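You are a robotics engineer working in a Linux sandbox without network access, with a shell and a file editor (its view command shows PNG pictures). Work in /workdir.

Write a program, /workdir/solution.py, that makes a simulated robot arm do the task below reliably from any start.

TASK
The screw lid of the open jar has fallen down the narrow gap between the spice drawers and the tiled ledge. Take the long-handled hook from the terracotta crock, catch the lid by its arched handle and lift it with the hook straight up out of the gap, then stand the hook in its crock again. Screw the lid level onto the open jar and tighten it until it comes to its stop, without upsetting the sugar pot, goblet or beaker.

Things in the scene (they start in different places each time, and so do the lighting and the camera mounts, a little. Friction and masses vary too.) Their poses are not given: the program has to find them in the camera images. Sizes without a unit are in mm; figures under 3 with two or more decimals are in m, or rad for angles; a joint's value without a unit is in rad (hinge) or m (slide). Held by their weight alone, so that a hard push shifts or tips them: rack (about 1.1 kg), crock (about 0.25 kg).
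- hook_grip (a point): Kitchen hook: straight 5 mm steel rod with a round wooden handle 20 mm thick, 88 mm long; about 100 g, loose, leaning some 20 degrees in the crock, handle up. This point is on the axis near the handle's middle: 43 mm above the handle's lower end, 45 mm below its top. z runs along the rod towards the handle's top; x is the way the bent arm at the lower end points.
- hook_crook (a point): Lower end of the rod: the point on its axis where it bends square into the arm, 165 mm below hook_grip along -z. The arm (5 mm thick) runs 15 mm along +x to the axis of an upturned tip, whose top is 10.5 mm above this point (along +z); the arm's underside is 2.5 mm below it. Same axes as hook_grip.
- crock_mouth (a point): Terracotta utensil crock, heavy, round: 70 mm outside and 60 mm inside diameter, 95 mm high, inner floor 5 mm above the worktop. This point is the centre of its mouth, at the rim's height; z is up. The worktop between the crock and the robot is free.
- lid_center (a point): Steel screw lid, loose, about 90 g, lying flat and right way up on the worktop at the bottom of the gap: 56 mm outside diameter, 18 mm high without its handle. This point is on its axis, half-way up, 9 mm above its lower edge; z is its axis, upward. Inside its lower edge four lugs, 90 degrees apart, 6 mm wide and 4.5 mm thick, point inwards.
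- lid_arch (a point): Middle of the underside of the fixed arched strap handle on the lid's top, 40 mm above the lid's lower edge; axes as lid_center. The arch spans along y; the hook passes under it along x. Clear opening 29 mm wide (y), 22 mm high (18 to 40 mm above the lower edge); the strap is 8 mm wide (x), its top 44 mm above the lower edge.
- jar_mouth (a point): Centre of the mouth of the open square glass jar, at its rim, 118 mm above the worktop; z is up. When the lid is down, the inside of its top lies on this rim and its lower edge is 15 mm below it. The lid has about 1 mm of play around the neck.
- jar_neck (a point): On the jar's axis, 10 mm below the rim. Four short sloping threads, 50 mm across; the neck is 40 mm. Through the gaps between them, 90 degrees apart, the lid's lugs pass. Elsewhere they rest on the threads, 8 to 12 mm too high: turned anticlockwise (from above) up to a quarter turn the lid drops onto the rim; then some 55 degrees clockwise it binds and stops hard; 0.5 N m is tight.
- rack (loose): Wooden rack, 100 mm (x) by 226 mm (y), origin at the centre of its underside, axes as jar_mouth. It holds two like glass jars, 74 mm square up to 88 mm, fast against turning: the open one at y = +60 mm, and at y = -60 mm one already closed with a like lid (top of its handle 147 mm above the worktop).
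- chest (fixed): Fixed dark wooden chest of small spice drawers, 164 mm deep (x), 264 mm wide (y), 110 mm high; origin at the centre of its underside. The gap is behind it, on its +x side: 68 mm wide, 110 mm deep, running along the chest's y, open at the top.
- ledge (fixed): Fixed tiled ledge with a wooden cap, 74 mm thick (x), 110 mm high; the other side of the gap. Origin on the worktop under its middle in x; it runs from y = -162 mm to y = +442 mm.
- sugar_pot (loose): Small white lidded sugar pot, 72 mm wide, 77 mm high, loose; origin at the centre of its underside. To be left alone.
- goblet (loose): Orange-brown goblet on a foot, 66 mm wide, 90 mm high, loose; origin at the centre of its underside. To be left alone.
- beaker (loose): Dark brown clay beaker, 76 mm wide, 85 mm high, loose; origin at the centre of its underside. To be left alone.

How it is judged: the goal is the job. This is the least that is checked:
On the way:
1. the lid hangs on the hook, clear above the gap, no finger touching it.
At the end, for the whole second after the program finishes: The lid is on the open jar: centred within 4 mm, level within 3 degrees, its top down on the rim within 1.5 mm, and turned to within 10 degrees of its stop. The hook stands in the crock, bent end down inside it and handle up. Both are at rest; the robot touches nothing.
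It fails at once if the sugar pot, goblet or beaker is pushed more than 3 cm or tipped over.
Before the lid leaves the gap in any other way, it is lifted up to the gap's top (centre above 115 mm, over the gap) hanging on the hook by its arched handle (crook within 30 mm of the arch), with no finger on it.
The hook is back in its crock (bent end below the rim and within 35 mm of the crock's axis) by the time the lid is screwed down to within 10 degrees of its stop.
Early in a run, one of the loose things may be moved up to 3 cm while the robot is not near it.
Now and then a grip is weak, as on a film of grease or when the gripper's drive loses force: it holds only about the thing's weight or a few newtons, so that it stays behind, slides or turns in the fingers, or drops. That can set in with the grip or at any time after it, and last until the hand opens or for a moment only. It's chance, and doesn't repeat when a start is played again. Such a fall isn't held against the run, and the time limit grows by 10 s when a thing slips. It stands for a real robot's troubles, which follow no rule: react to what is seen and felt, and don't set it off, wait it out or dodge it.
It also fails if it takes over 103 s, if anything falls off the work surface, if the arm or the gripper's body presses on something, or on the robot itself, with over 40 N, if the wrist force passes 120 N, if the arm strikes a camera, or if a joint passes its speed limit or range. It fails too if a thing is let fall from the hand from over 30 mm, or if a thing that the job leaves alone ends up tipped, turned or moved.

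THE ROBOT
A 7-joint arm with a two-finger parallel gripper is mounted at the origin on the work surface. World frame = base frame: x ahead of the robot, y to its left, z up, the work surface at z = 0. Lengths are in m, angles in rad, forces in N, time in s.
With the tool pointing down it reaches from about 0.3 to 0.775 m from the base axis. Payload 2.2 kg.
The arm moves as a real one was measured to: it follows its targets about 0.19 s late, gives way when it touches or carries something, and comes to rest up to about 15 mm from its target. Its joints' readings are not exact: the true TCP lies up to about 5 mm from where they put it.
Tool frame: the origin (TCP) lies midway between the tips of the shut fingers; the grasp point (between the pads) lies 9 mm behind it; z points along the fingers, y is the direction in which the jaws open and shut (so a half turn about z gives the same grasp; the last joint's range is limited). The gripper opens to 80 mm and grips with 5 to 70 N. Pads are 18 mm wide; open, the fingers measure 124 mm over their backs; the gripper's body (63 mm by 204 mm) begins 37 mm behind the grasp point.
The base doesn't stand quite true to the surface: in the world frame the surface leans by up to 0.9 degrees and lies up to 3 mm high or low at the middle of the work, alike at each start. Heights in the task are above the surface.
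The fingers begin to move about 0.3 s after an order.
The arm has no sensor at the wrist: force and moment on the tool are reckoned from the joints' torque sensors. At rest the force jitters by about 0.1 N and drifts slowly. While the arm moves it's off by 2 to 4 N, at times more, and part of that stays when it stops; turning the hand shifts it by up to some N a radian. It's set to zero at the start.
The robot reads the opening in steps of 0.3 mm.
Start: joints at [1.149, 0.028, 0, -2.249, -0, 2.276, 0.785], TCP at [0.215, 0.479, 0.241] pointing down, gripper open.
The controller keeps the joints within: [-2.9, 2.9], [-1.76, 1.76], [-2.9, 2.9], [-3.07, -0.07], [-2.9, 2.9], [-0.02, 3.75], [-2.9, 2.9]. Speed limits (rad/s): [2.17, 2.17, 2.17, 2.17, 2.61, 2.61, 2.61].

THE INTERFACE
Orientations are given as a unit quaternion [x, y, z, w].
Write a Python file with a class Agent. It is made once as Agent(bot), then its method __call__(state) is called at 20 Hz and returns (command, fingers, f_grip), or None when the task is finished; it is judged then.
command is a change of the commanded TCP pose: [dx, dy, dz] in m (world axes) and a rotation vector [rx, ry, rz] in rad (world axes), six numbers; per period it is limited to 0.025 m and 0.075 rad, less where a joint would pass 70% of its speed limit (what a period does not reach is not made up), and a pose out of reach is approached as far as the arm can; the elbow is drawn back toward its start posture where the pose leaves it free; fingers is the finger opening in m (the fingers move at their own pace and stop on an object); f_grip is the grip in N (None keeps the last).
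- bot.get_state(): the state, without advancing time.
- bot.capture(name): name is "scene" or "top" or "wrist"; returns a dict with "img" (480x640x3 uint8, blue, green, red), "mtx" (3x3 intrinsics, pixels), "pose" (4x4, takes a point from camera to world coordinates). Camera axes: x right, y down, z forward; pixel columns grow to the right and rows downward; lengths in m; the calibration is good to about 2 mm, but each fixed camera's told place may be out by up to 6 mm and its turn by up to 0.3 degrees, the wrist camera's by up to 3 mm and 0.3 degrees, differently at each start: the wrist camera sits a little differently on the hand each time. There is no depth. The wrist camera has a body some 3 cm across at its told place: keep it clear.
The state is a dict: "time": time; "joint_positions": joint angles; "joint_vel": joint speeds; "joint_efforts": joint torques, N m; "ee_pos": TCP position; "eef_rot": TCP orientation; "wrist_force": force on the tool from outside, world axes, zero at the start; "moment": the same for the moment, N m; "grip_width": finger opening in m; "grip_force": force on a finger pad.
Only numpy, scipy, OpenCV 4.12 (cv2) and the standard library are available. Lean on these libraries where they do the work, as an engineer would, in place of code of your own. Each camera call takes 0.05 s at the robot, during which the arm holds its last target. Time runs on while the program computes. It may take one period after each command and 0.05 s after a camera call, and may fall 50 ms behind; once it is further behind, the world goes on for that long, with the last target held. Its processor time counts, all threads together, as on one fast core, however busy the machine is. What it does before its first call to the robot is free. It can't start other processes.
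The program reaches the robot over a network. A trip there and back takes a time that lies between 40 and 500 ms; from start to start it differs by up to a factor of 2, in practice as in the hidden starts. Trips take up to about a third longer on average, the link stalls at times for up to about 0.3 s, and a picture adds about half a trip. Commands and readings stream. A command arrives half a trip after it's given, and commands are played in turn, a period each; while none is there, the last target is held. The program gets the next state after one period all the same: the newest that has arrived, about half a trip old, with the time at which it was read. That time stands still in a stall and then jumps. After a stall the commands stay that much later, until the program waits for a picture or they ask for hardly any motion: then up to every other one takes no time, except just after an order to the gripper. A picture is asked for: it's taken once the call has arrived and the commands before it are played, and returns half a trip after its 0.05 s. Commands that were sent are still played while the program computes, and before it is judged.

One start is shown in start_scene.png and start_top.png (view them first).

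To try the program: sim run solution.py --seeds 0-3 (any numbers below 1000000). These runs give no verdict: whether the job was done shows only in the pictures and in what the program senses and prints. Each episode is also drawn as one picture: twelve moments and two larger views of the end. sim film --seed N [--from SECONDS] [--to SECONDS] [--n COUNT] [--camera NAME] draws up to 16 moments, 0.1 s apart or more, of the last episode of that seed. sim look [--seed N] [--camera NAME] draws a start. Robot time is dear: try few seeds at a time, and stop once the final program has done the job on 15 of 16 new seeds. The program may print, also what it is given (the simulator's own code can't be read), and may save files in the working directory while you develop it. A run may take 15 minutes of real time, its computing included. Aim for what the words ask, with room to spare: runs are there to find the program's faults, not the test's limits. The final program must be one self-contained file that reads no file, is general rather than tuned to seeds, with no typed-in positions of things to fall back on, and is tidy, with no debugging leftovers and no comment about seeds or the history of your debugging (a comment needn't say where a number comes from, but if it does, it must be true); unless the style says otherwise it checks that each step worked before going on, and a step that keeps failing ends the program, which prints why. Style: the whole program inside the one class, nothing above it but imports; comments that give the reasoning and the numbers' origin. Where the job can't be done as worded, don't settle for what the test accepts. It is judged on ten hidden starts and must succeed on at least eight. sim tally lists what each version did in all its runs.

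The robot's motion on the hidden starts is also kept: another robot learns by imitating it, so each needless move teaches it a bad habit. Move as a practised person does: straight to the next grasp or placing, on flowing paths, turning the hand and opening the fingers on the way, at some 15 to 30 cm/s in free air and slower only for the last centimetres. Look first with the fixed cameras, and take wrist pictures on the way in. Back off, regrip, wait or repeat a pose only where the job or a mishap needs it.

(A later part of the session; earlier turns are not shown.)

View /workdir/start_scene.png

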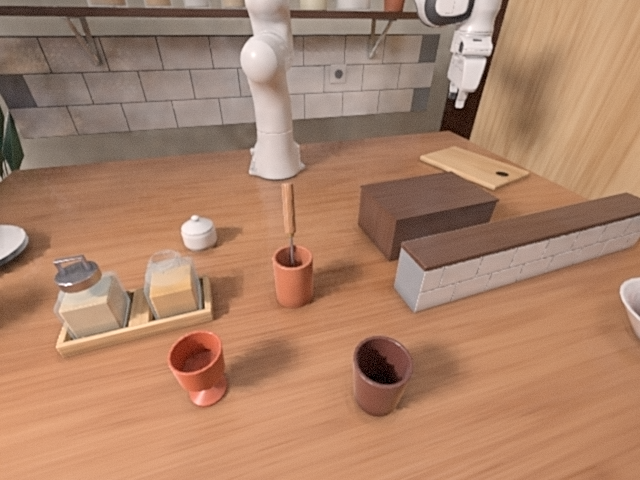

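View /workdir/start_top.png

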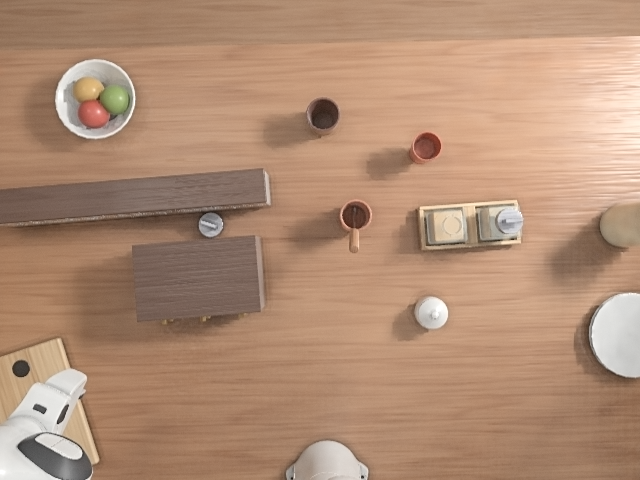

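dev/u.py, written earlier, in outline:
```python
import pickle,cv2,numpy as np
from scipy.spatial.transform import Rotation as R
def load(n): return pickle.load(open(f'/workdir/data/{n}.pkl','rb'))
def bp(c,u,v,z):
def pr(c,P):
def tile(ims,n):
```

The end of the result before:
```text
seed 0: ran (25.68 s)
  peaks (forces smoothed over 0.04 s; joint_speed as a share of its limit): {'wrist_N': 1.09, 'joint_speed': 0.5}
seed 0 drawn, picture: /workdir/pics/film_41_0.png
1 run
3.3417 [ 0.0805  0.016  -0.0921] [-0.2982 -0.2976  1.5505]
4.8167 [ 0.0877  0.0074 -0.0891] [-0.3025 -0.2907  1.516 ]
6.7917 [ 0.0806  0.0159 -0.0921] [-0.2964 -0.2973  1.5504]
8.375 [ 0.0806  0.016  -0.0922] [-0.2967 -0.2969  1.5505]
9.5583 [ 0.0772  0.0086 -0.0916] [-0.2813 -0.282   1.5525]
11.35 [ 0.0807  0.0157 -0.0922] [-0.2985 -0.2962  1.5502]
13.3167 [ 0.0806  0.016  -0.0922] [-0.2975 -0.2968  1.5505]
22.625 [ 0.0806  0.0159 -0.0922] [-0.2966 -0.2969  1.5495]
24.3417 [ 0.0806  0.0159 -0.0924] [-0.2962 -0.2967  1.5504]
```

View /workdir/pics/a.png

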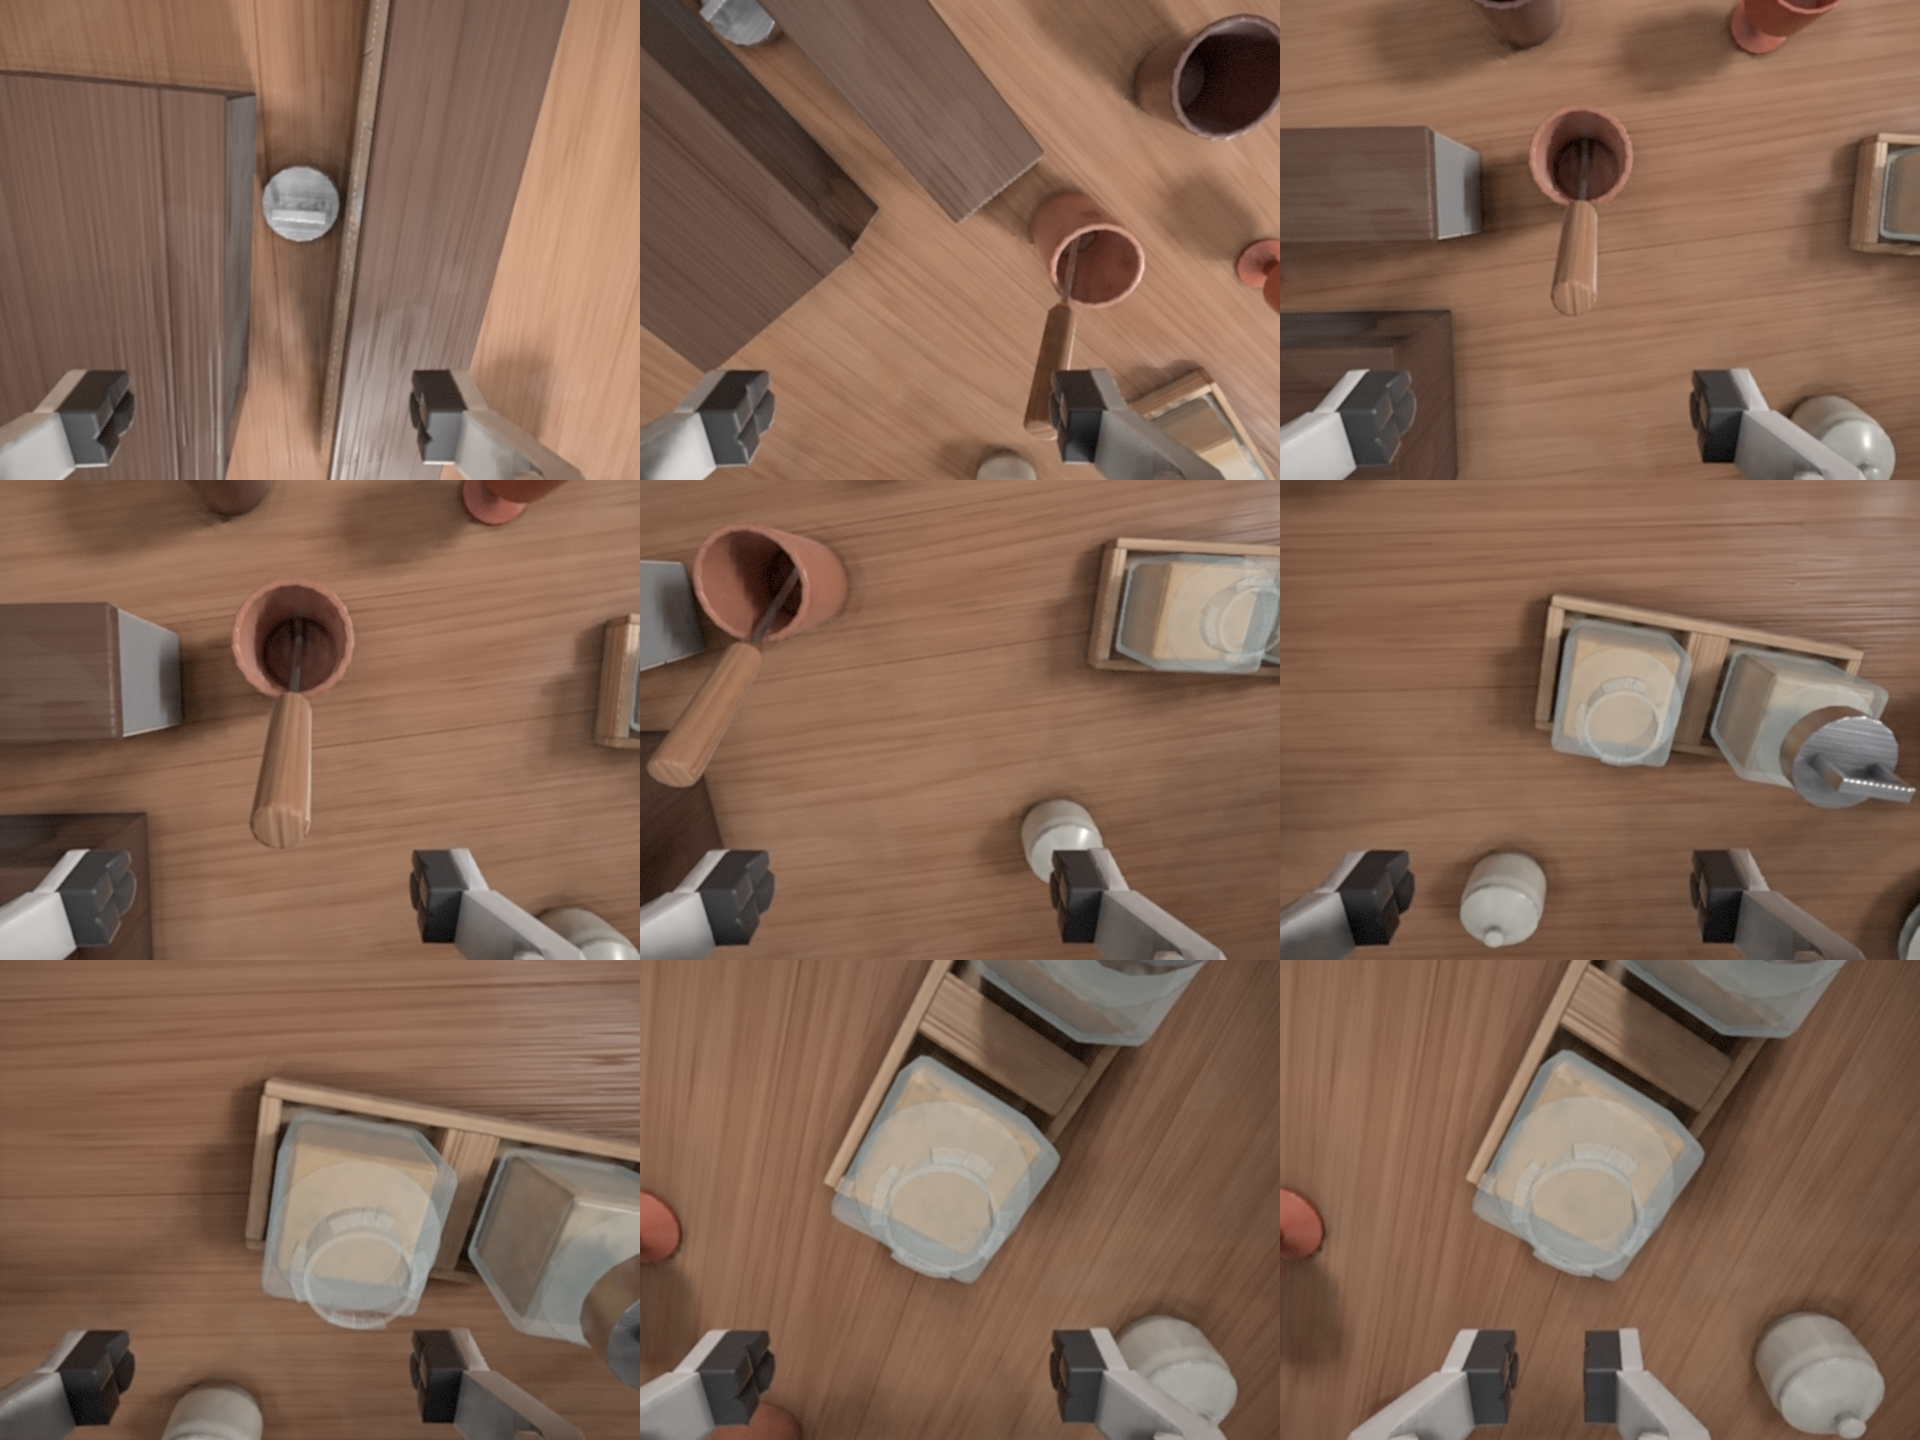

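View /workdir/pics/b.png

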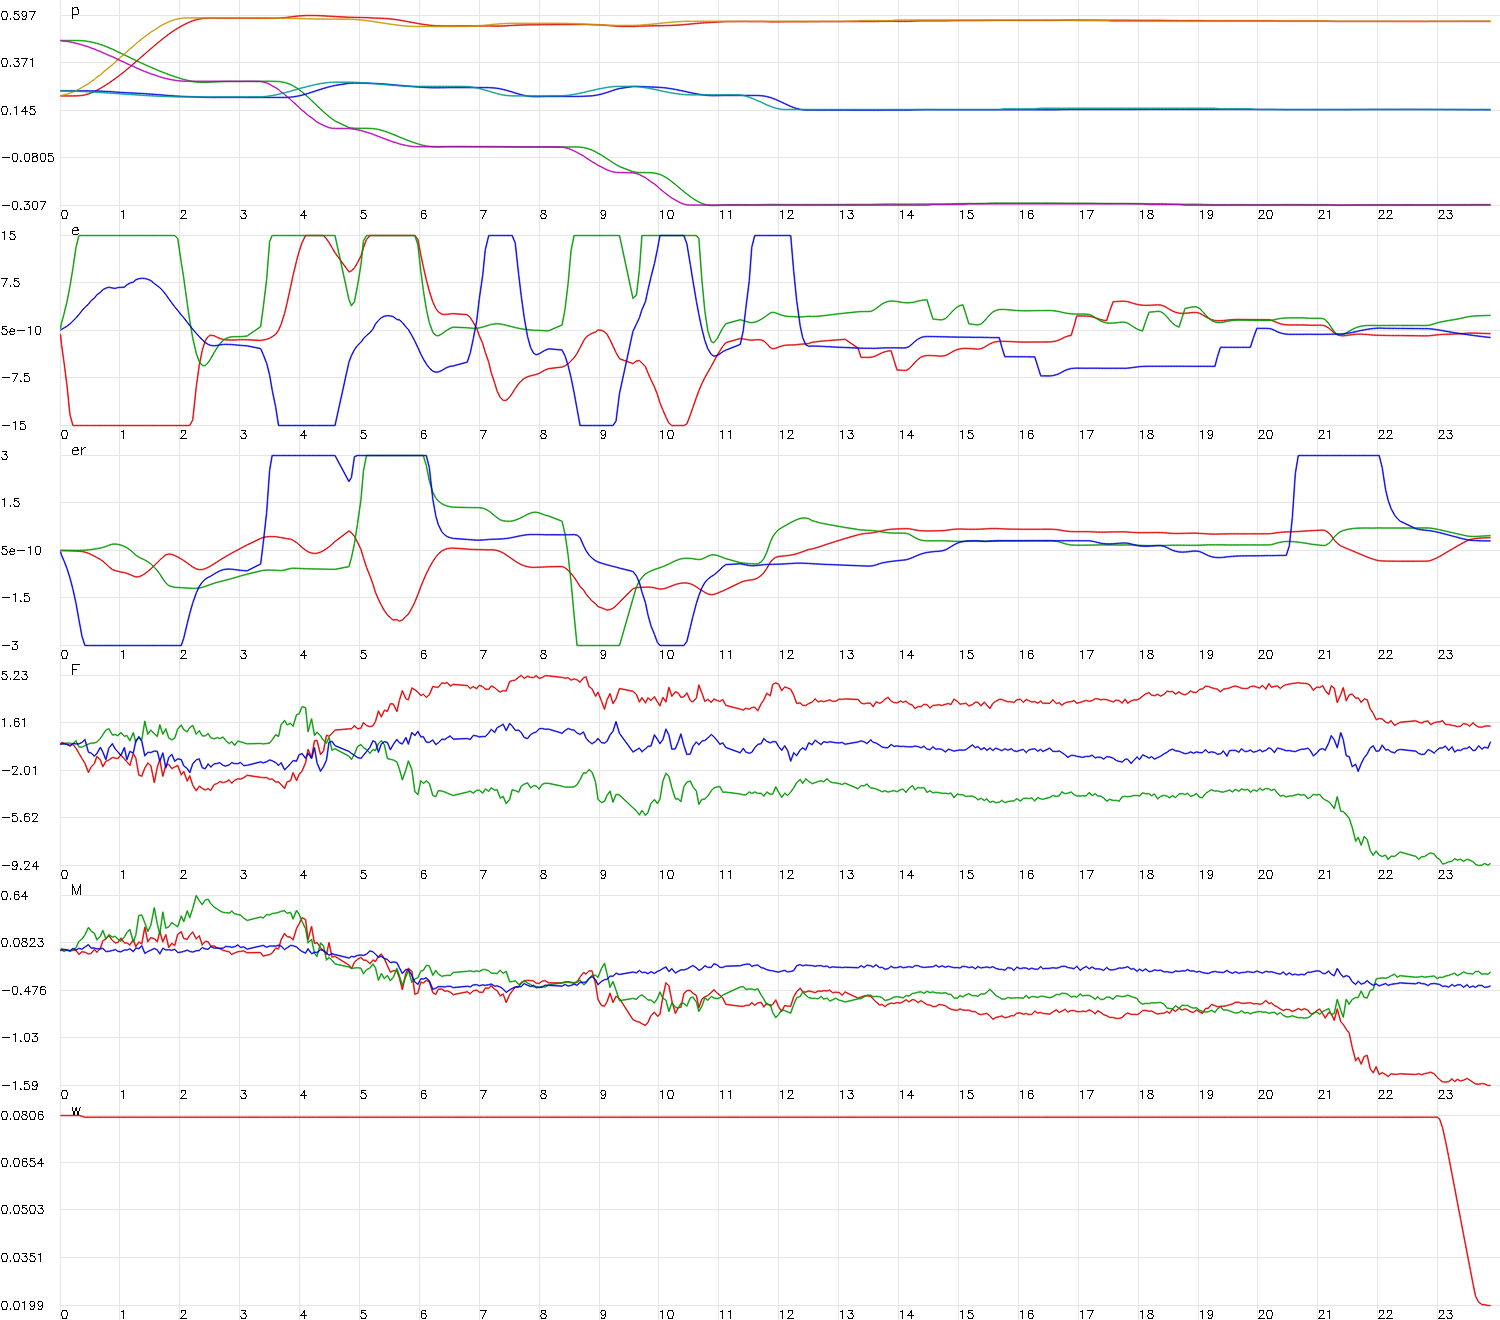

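```bash
cd /workdir/dev; python3 -c "
from u import *
L,P=load('ex1')
def z(i,x,y,s,g=1):
    im=P[i]['img'][y-s:y+s,x-s:x+s]; im=(255*(im/255.)**g).astype(np.uint8)
    return cv2.resize(im,(640,640),interpolation=cv2.INTER_CUBIC)
cv2.imwrite('../pics/a.png',tile([z(0,300,203,50),z(3,295,165,64,.6),z(6,360,300,90),z(7,300,235,90),z(5,565,280,72),z(3,285,300,90)],3))
"
```

View /workdir/pics/a.png

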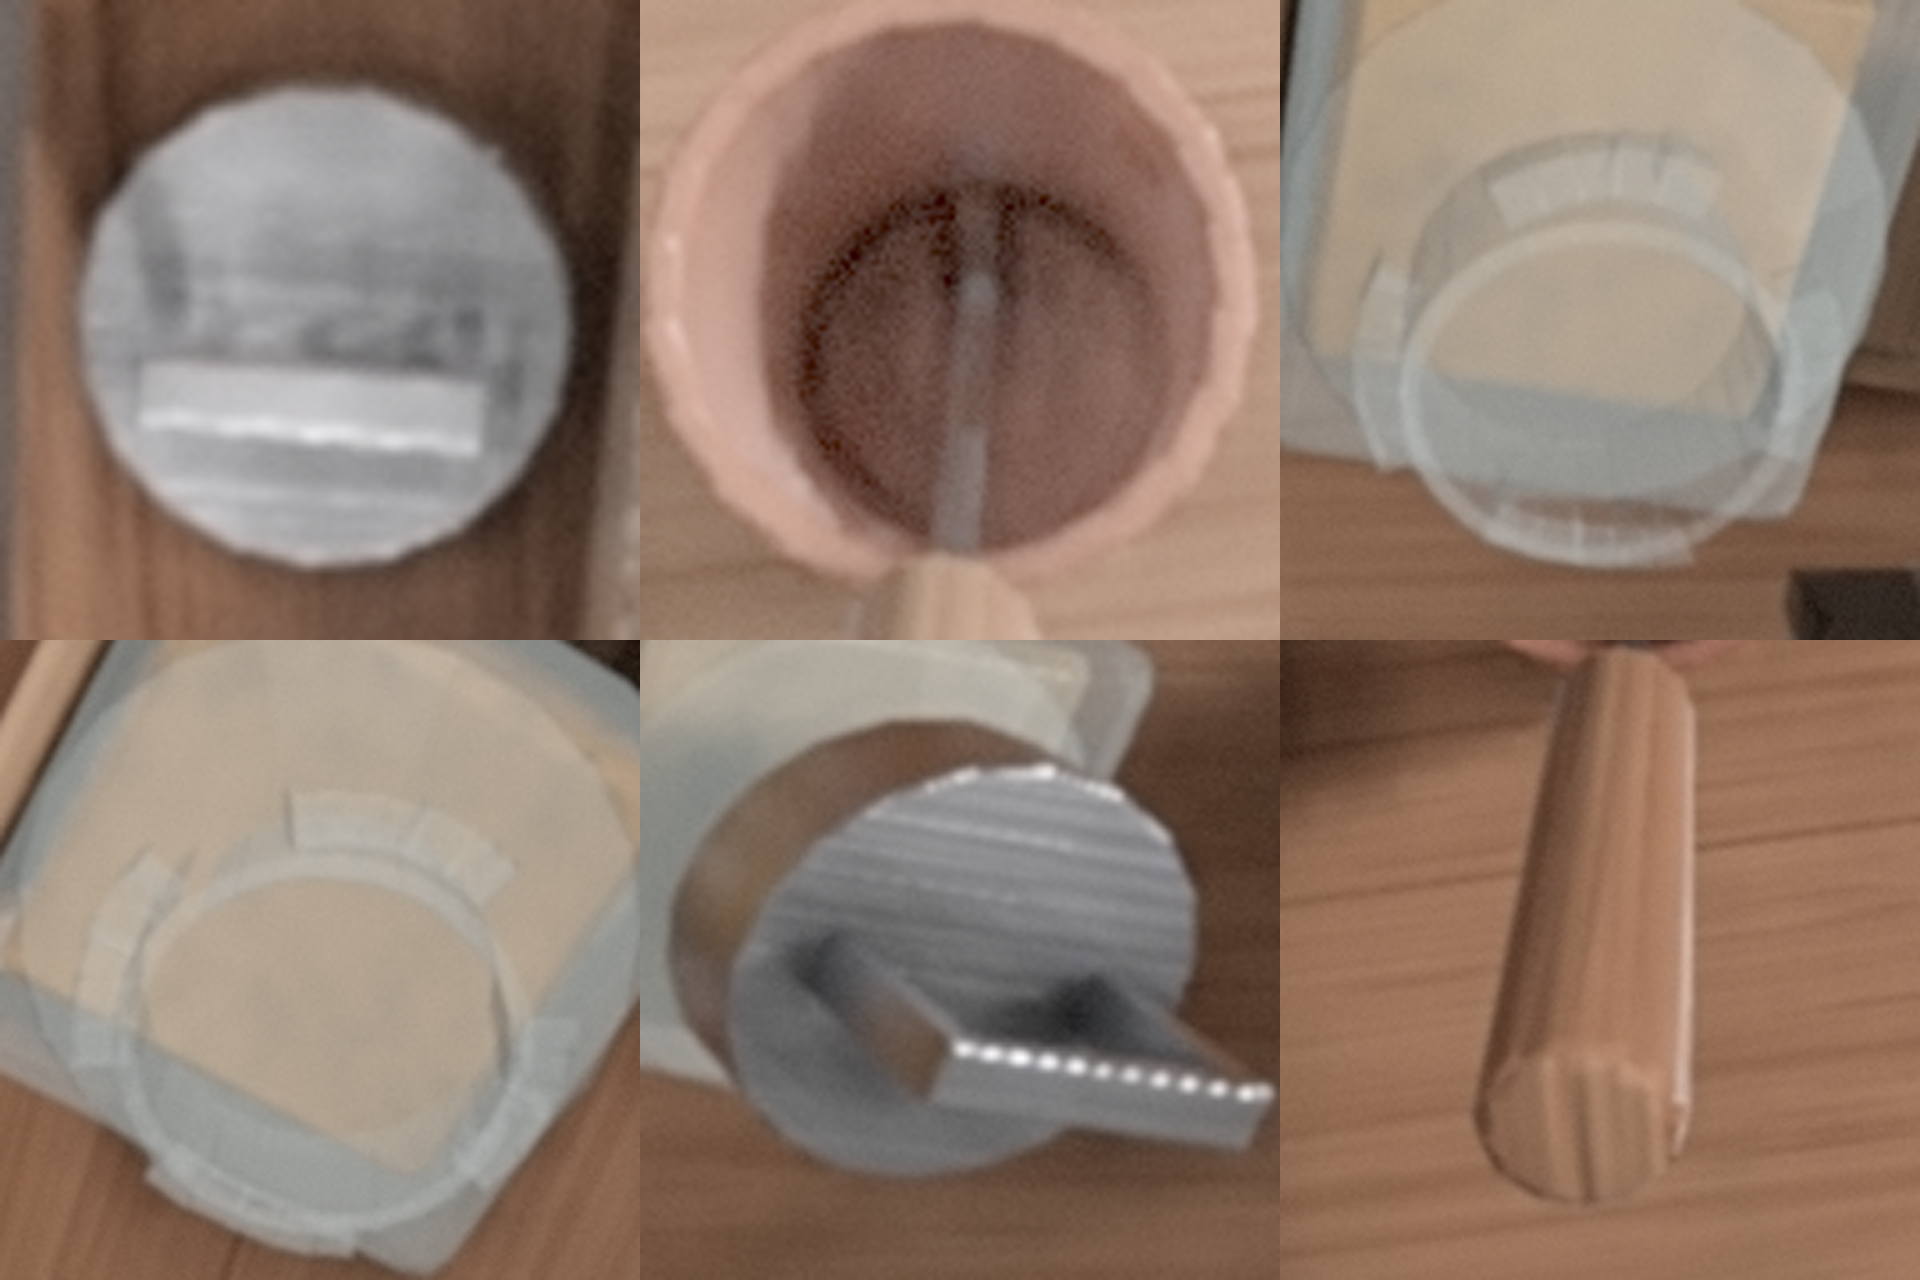

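```bash
cd /workdir/dev; cat >> u.py <<'E'
DH=[(0,.333,0),(0,0,-np.pi/2),(0,.316,np.pi/2),(.0825,0,np.pi/2),(-.0825,.384,-np.pi/2),(0,0,np.pi/2),(.088,0,np.pi/2)]
def fk(q,L=.107+.1034+.009):
    T=np.eye(4);Z=[];O=[]
    for (a,d,al),t in zip(DH,q):
        ca,sa,c,s=np.cos(al),np.sin(al),np.cos(t),np.sin(t)
        T=T@np.array([[c,-s,0,a],[s*ca,c*ca,-sa,-d*sa],[s*sa,c*sa,ca,d*ca],[0,0,0,1]]);Z.append(T[:3,2]);O.append(T[:3,3])
    p=T[:3,3]+T[:3,2]*L;Rm=T[:3,:3]@R.from_euler('z',-np.pi/4).as_matrix()
    Z=np.array(Z);O=np.array(O)
    return p,Rm,np.vstack([np.cross(Z,p-O).T,Z.T])
E
python3 -c "
from u import *
L,P=load('ex1')
t=np.array([l[0]['time'] for l in L]);q=np.array([l[0]['joint_positions'] for l in L])
for l in L[::80]:
    p,Rm,J=fk(l[0]['joint_positions']);print((l[0]['ee_pos']-p)@Rm,(R.from_quat(l[0]['eef_rot'])*R.from_matrix(Rm).inv()).as_rotvec())
E=[]
for i,l in enumerate(L):
    p,Rm,J=fk(l[0]['joint_positions']);c=L[max(i-6,0)]
    e=np.r_[c[1]-l[0]['ee_pos'],(R.from_quat(c[2])*R.from_quat(l[0]['eef_rot']).inv()).as_rotvec()]
    E.append(np.linalg.pinv(J)@e)
E=np.array(E)
v=np.array([l[0]['joint_vel'] for l in L])
plot('../pics/b.png',t,[('j%d err mrad, vel'%(k+1),np.c_[np.clip(E[:,k]*1000,-30,30),np.clip(v[:,k]*300,-30,30)]) for k in range(7)]+[('q3,q5',q[:,[2,4]])],H=170)
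print(np.diff(t)[:60])
"
```

View /workdir/pics/b.png

```text
[-0.     -0.     -0.0002] [-0. -0. -0.]
[ 0.     -0.     -0.0002] [ 0.  0. -0.]
[-0.     -0.     -0.0002] [ 0. -0. -0.]
[-0.     -0.     -0.0002] [-0.  0. -0.]
[-0.     -0.     -0.0002] [-0.  0. -0.]
[-0.     -0.     -0.0002] [-0.  0. -0.]
[0.0167 0.0416 0.05   0.05   0.05   0.05   0.05   0.05   0.05   0.0584 0.0416 0.0584 0.0416 0.0584 0.0416 0.05   0.05   0.0584 0.05   0.0416 0.05   0.0584 0.0416 0.05
 0.0584 0.0416 0.05   0.05   0.05   0.05   0.05   0.0584 0.05   0.0416 0.05   0.05   0.05   0.05   0.05   0.05   0.0584 0.0416 0.0584 0.0416 0.05   0.0584 0.05   0.05
 0.05   0.05   0.0416 0.0584 0.05   0.0416 0.0584 0.0416 0.0584 0.0416 0.05   0.05  ]
```

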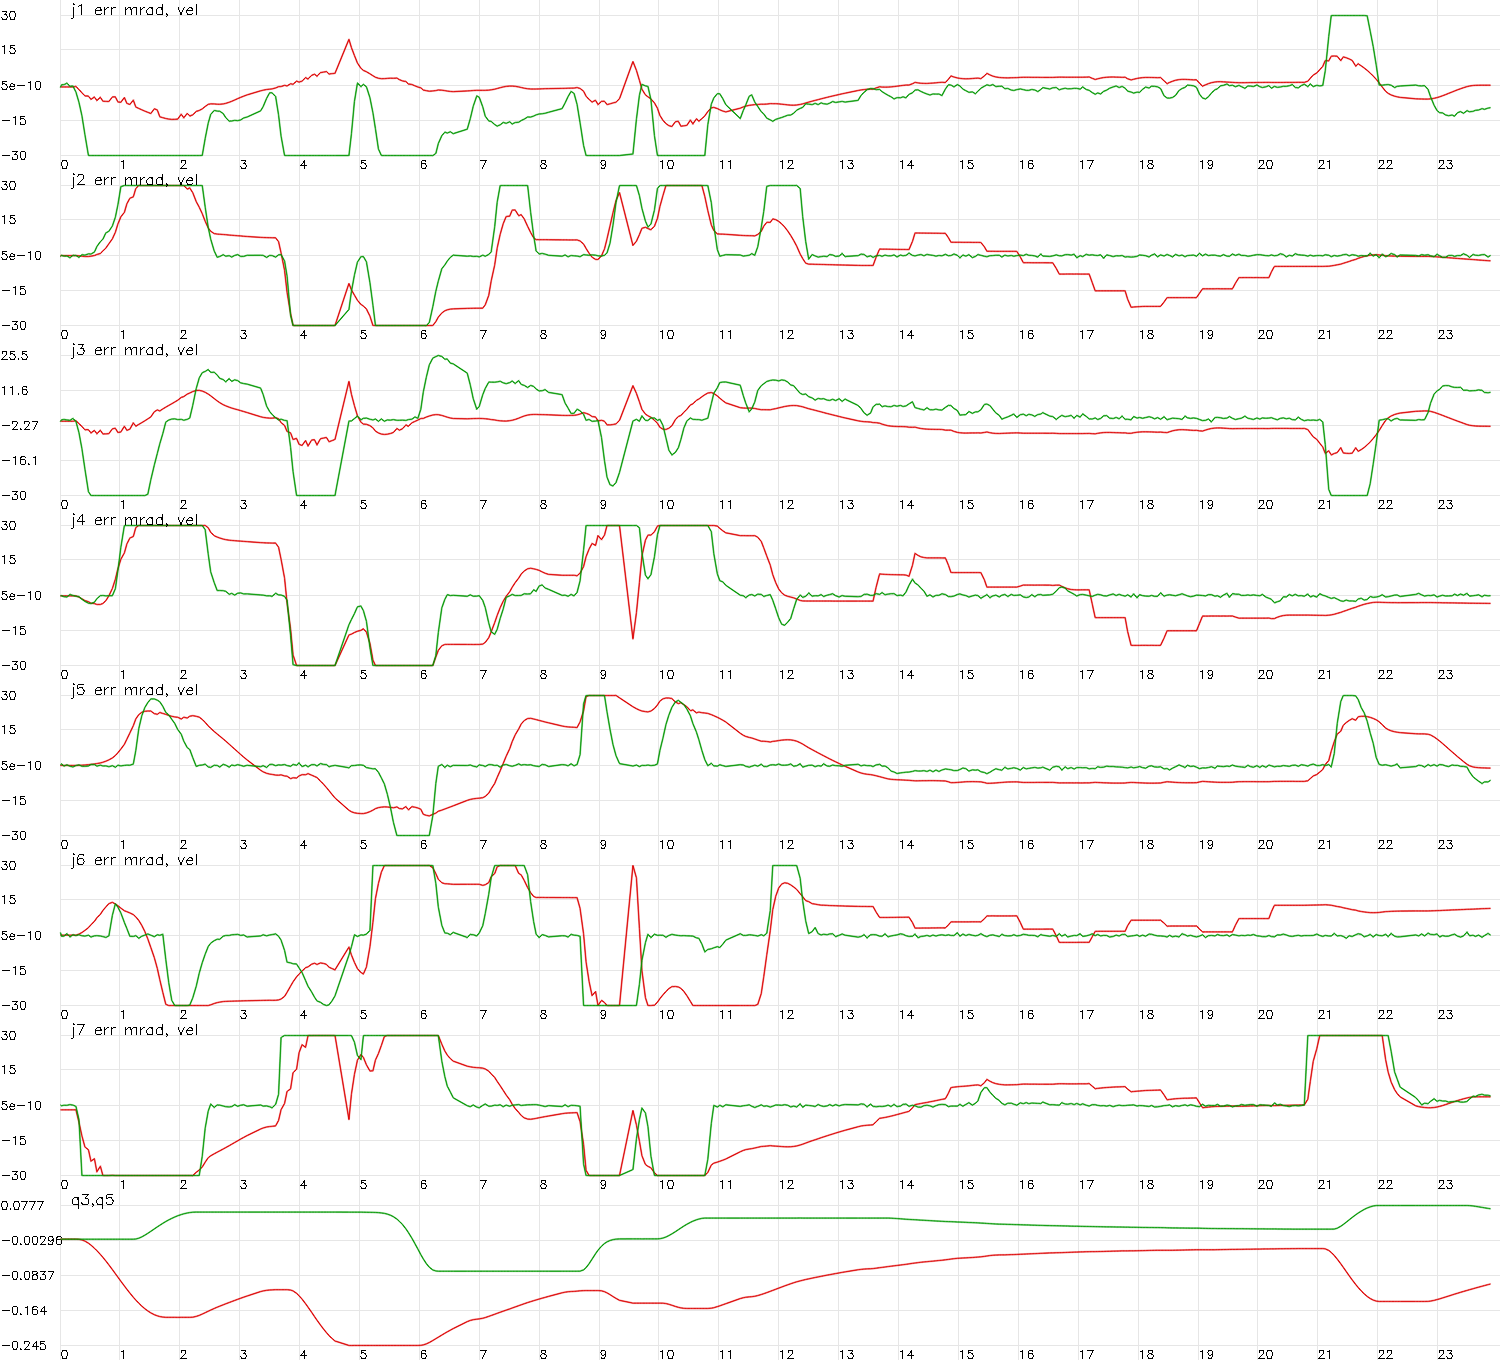

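```bash
cd /workdir/dev; cat > ident.py <<'E'
from u import *
import sys
from scipy.optimize import least_squares
L,P=load('ex1')
t=np.array([l[0]['time'] for l in L]);q=np.array([l[0]['joint_positions'] for l in L]);v=np.array([l[0]['joint_vel'] for l in L])
q0=np.array([1.149,0.028,0,-2.249,0,2.276,.785])
def ik(k):
    qc=q[0].copy();out=[]
    for l in L:
        for it in range(3):
            p,Rm,J=fk(qc,.2192);e=np.r_[l[1]-p,(R.from_quat(l[2])*R.from_matrix(Rm).inv()).as_rotvec()]
            Ji=np.linalg.pinv(J);qc=qc+Ji@e
            if it==0: qc+=k*(np.eye(7)-Ji@J)@(q0-qc)
        out.append(qc.copy())
    return np.array(out)
ps=[]
for k in (.02,.03,.05):
    qc=ik(k);ps.append((str(k),np.c_[q[:,2],qc[:,2],q[:,4],qc[:,4]]))
plot('../pics/b.png',t,ps,H=300)
E
python3 ident.py
```

View /workdir/pics/b.png

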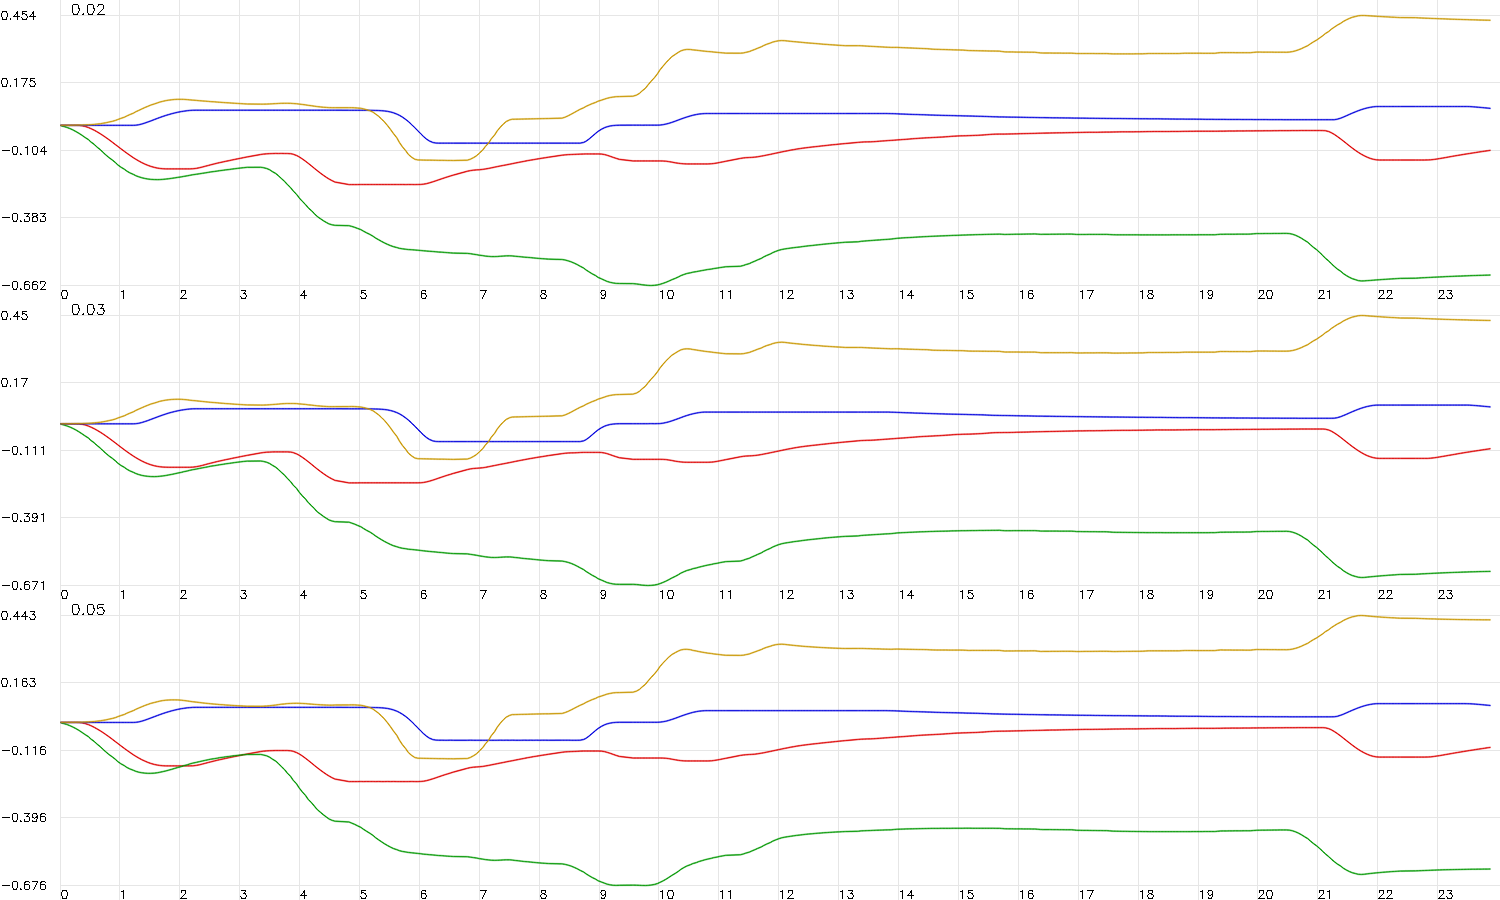

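```bash
cd /workdir/dev; sed -i 's/@(q0-qc)$/@((q0-qc)*np.array([0,0,1,0,0,0,0]))/; s/for k in (.02,.03,.05)/for k in (.05,.1,.2)/' ident.py; python3 ident.py
```

View /workdir/pics/b.png

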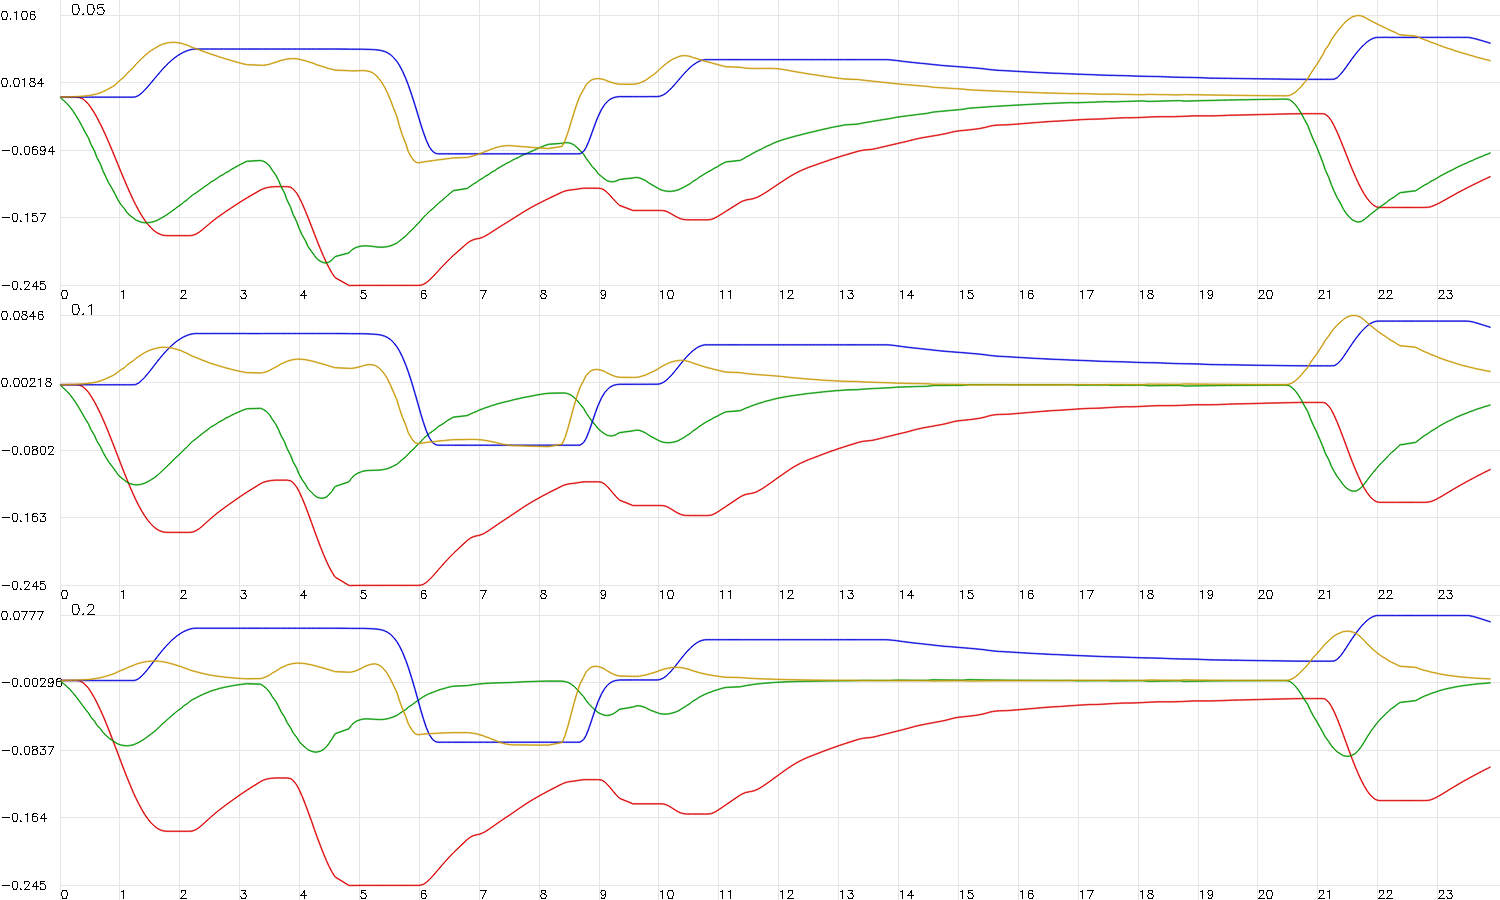

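```bash
cd /workdir/dev; cat >> u.py <<'E'
MASS=[4.97,.647,3.23,3.59,1.23,1.67,.735+.9]
COM=[(0.004,.002,-.05),(-.003,-.029,.003),(.0275,.039,-.0665),(-.053,.104,.027),(-.012,.041,-.038),(.06,-.014,-.01),(.005,-.002,.11)]
INR=[.02,.02,.03,.025,.025,.004,.008]
def mass(q):
    T=np.eye(4);Z=[];O=[];M=np.eye(7)*.1
    for k,((a,d,al),t) in enumerate(zip(DH,q)):
        ca,sa,c,s=np.cos(al),np.sin(al),np.cos(t),np.sin(t)
        T=T@np.array([[c,-s,0,a],[s*ca,c*ca,-sa,-d*sa],[s*sa,c*sa,ca,d*ca],[0,0,0,1]]);Z.append(T[:3,2]);O.append(T[:3,3])
        p=T[:3,:3]@COM[k]+T[:3,3];Jv=np.cross(Z,p-np.array(O)).T;Jw=np.array(Z).T
        M[:k+1,:k+1]+=MASS[k]*Jv.T@Jv+INR[k]*Jw.T@Jw
    return M
E
cat > ident2.py <<'E'
from u import *
from scipy.optimize import least_squares
L,P=load('ex1')
t=np.array([l[0]['time'] for l in L]);q=np.array([l[0]['joint_positions'] for l in L]);v=np.array([l[0]['joint_vel'] for l in L])
def ik(k):
    qc=q[0].copy();out=[]
    for l in L:
        for it in range(2):
            p,Rm,J=fk(qc,.2192);e=np.r_[l[1]-p,(R.from_quat(l[2])*R.from_matrix(Rm).inv()).as_rotvec()]
            Ji=np.linalg.pinv(J);qc=qc+Ji@e
            if it==0: qc+=k*(np.eye(7)-Ji@J)[:,2]*(-qc[2])
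        out.append(qc.copy())
    return np.array(out)
QC={k:ik(k) for k in (.035,.055)}
Ms=np.array([mass(x) for x in q]);Js0=np.array([fk(x,.107)[2] for x in q]);Js1=np.array([fk(x,.2192)[2] for x in q])
dt=.01;tt=np.arange(0,t[-1],dt);idx=np.clip(np.searchsorted(t,tt),0,len(t)-1)
def sim(X):
    # batch over parameter sets
    B=len(X);Kq=np.exp(X[:,:7]);Dq=np.exp(X[:,7:14]);Fc=np.exp(X[:,14:21]);kx,kr,dx,dr=np.exp(X[:,21:25]).T;tau,k,w=X[:,25:28].T
    qcs=[]
    for b in range(B):
        a=(k[b]-.035)/.02;c=QC[.035]*(1-a)+QC[.055]*a
        qcs.append(np.array([np.interp(tt-tau[b],t,c[:,j]) for j in range(7)]).T)
    qcs=np.array(qcs);x=np.tile(q[0],(B,1));xd=np.zeros((B,7));out=[];fr=np.zeros((B,7))
    KX=np.c_[kx,kx,kx,kr,kr,kr];DX=np.c_[dx,dx,dx,dr,dr,dr];I=np.eye(7);last=-1
    for n in range(len(tt)):
        i=idx[n]
        if i!=last:
            J=Js0[i]*(1-w[:,None,None])+Js1[i]*w[:,None,None];JT=J.transpose(0,2,1)
            K=JT@(KX[:,:,None]*J)+Kq[:,:,None]*I;D=JT@(DX[:,:,None]*J)+Dq[:,:,None]*I
            A=Ms[i]/dt+D+K*dt;last=i;Ai=np.linalg.inv(A)
        b=xd@Ms[i]/dt+(K@(qcs[:,n]-x)[:,:,None])[:,:,0]
        xd=(Ai@(b-fr)[:,:,None])[:,:,0]
        for it in range(3):
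            for j in range(7):
                f=np.clip(fr[:,j]+xd[:,j]/Ai[:,j,j],-Fc[:,j],Fc[:,j]);xd-=Ai[:,:,j]*(f-fr[:,j])[:,None];fr[:,j]=f
        x=x+xd*dt;out.append(x)
    out=np.array(out)
    return np.array([[np.interp(t,tt+dt,out[:,b,j]) for j in range(7)] for b in range(B)]).transpose(0,2,1)
x0=np.r_[np.log([40,30,50,25,35,25,10]),np.log([4,6,5,5,3,2,1]),np.log([.8,.8,.8,.8,.6,.5,.3]),np.log([750,15,37,2]),.15,.045,0]
W=1/(1+np.abs(v).max(1,keepdims=True)*5)
def res(X):
    r=((sim(X)-q)*W).reshape(len(X),-1)*1000
    pri=(X-x0)*np.r_[[10]*25,0,0,0]
    return np.c_[r,pri]
def jac(x):
    h=np.r_[[.02]*25,.003,.0005,.02];r=res(np.vstack([x,x+np.diag(h)]));return ((r[1:]-r[0])/h[:,None]).T
print(res(x0[None]).std())
s=least_squares(lambda x:res(x[None])[0],x0,jac,max_nfev=20,x_scale='jac',loss='soft_l1')
x=s.x;print(s.fun.std());print(np.exp(x[:7]),np.exp(x[7:14]),np.exp(x[14:21]),np.exp(x[21:25]),x[25:],sep='\n')
e=sim(x[None])[0]-q
plot('../pics/b.png',t,[('err mrad',e*1000),('cart mm',np.einsum('nij,nj->ni',Js1,e)[:,:3]*1000)],H=300)
E
time python3 ident2.py
```

View /workdir/pics/b.png

```text
6.114864368151141
2.7303774644272205
[ 9.2377 26.972  60.8535 26.033  32.9676 16.2865 50.2036]
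[ 6.295   5.7648 15.4876  4.9943  5.225   1.1641  5.869 ]
[0.493  1.2143 0.28   0.7873 0.6214 0.3948 0.8084]
[363.7935   3.2608  20.6276   1.6285]
[ 0.1949  0.0421 -0.082 ]

real	0m34.154s
user	0m39.111s
sys	0m0.320s
```

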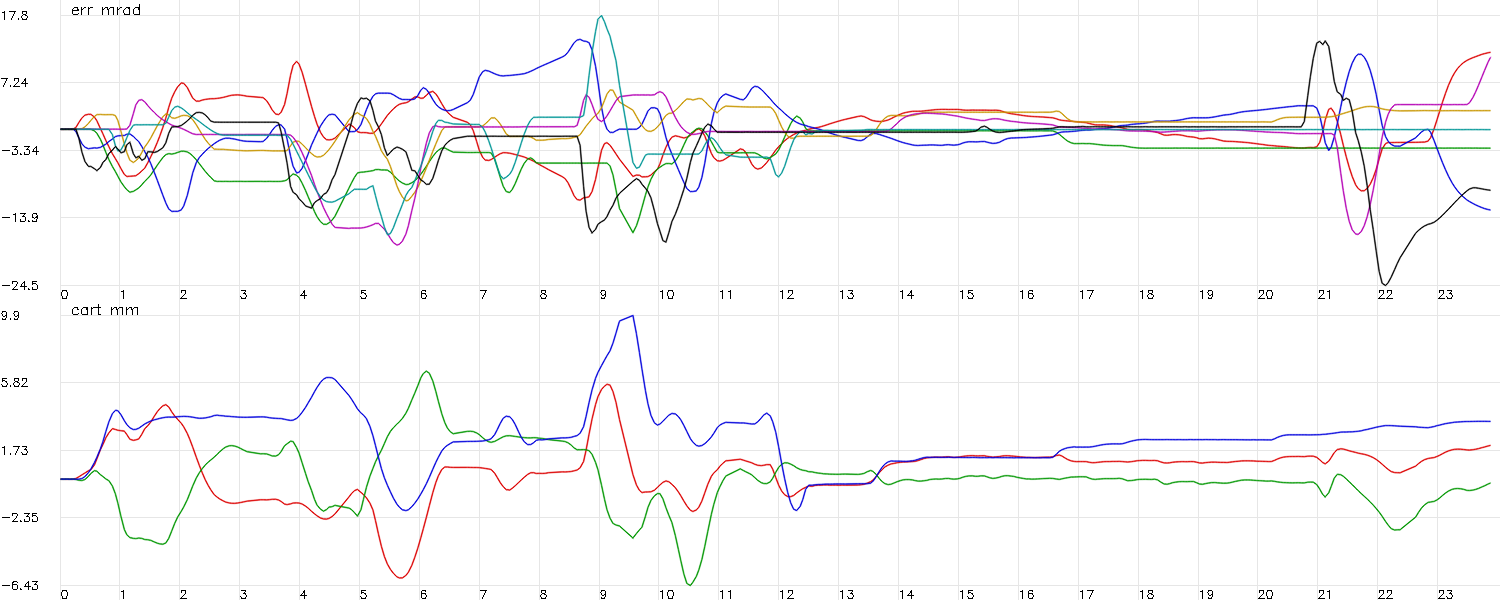

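```bash
cd /workdir/dev; python3 - <<'E'
s=open('ident2.py').read()
s=s.replace("""def ik(k):
    qc=q[0].copy();out=[]
    for l in L:""","""def ik(k):
    qc=q[0].copy();out=[]
    for l in L:""")
s=s.replace("tau,k,w=X[:,25:28].T","tau,k,w=X[:,25:28].T;bias=X[:,28:35];dm=X[:,35]")
s=s.replace("[:,:,0]\n        xd=(Ai@(b-fr)","[:,:,0]+bias+dm[:,None]*(Js1[i][2])\n        xd=(Ai@(b-fr)")
s=s.replace(".15,.045,0]",".15,.045,0,[0]*8]").replace("[10]*25,0,0,0]","[60]*14,[5]*11,0,0,0,[20]*7,1]").replace(".0005,.02]",".0005,.02,[.01]*8]")
s=s.replace("x=s.x;","x=s.x;np.save('arm.npy',x);")
open('ident2.py','w').write(s)
E
time python3 ident2.py
```

View /workdir/pics/b.png

```text
6.107293644959242
2.4303208445196693
[35.0238 30.2413 37.8477 24.5931 29.3406 21.6805  9.4614]
[ 8.8814  7.5318 15.2433  4.958   3.0438  1.9939  0.8773]
[0.4615 1.2476 0.2054 0.5849 0.7864 0.713  0.329 ]
[439.6424  22.9599  41.5052   3.8874]
[ 0.1882  0.0411  0.1743  0.2558 -0.1021  0.2287  0.2902 -0.1254  0.1028  0.0983 -2.4261]

real	0m28.938s
user	0m33.287s
sys	0m0.345s
```

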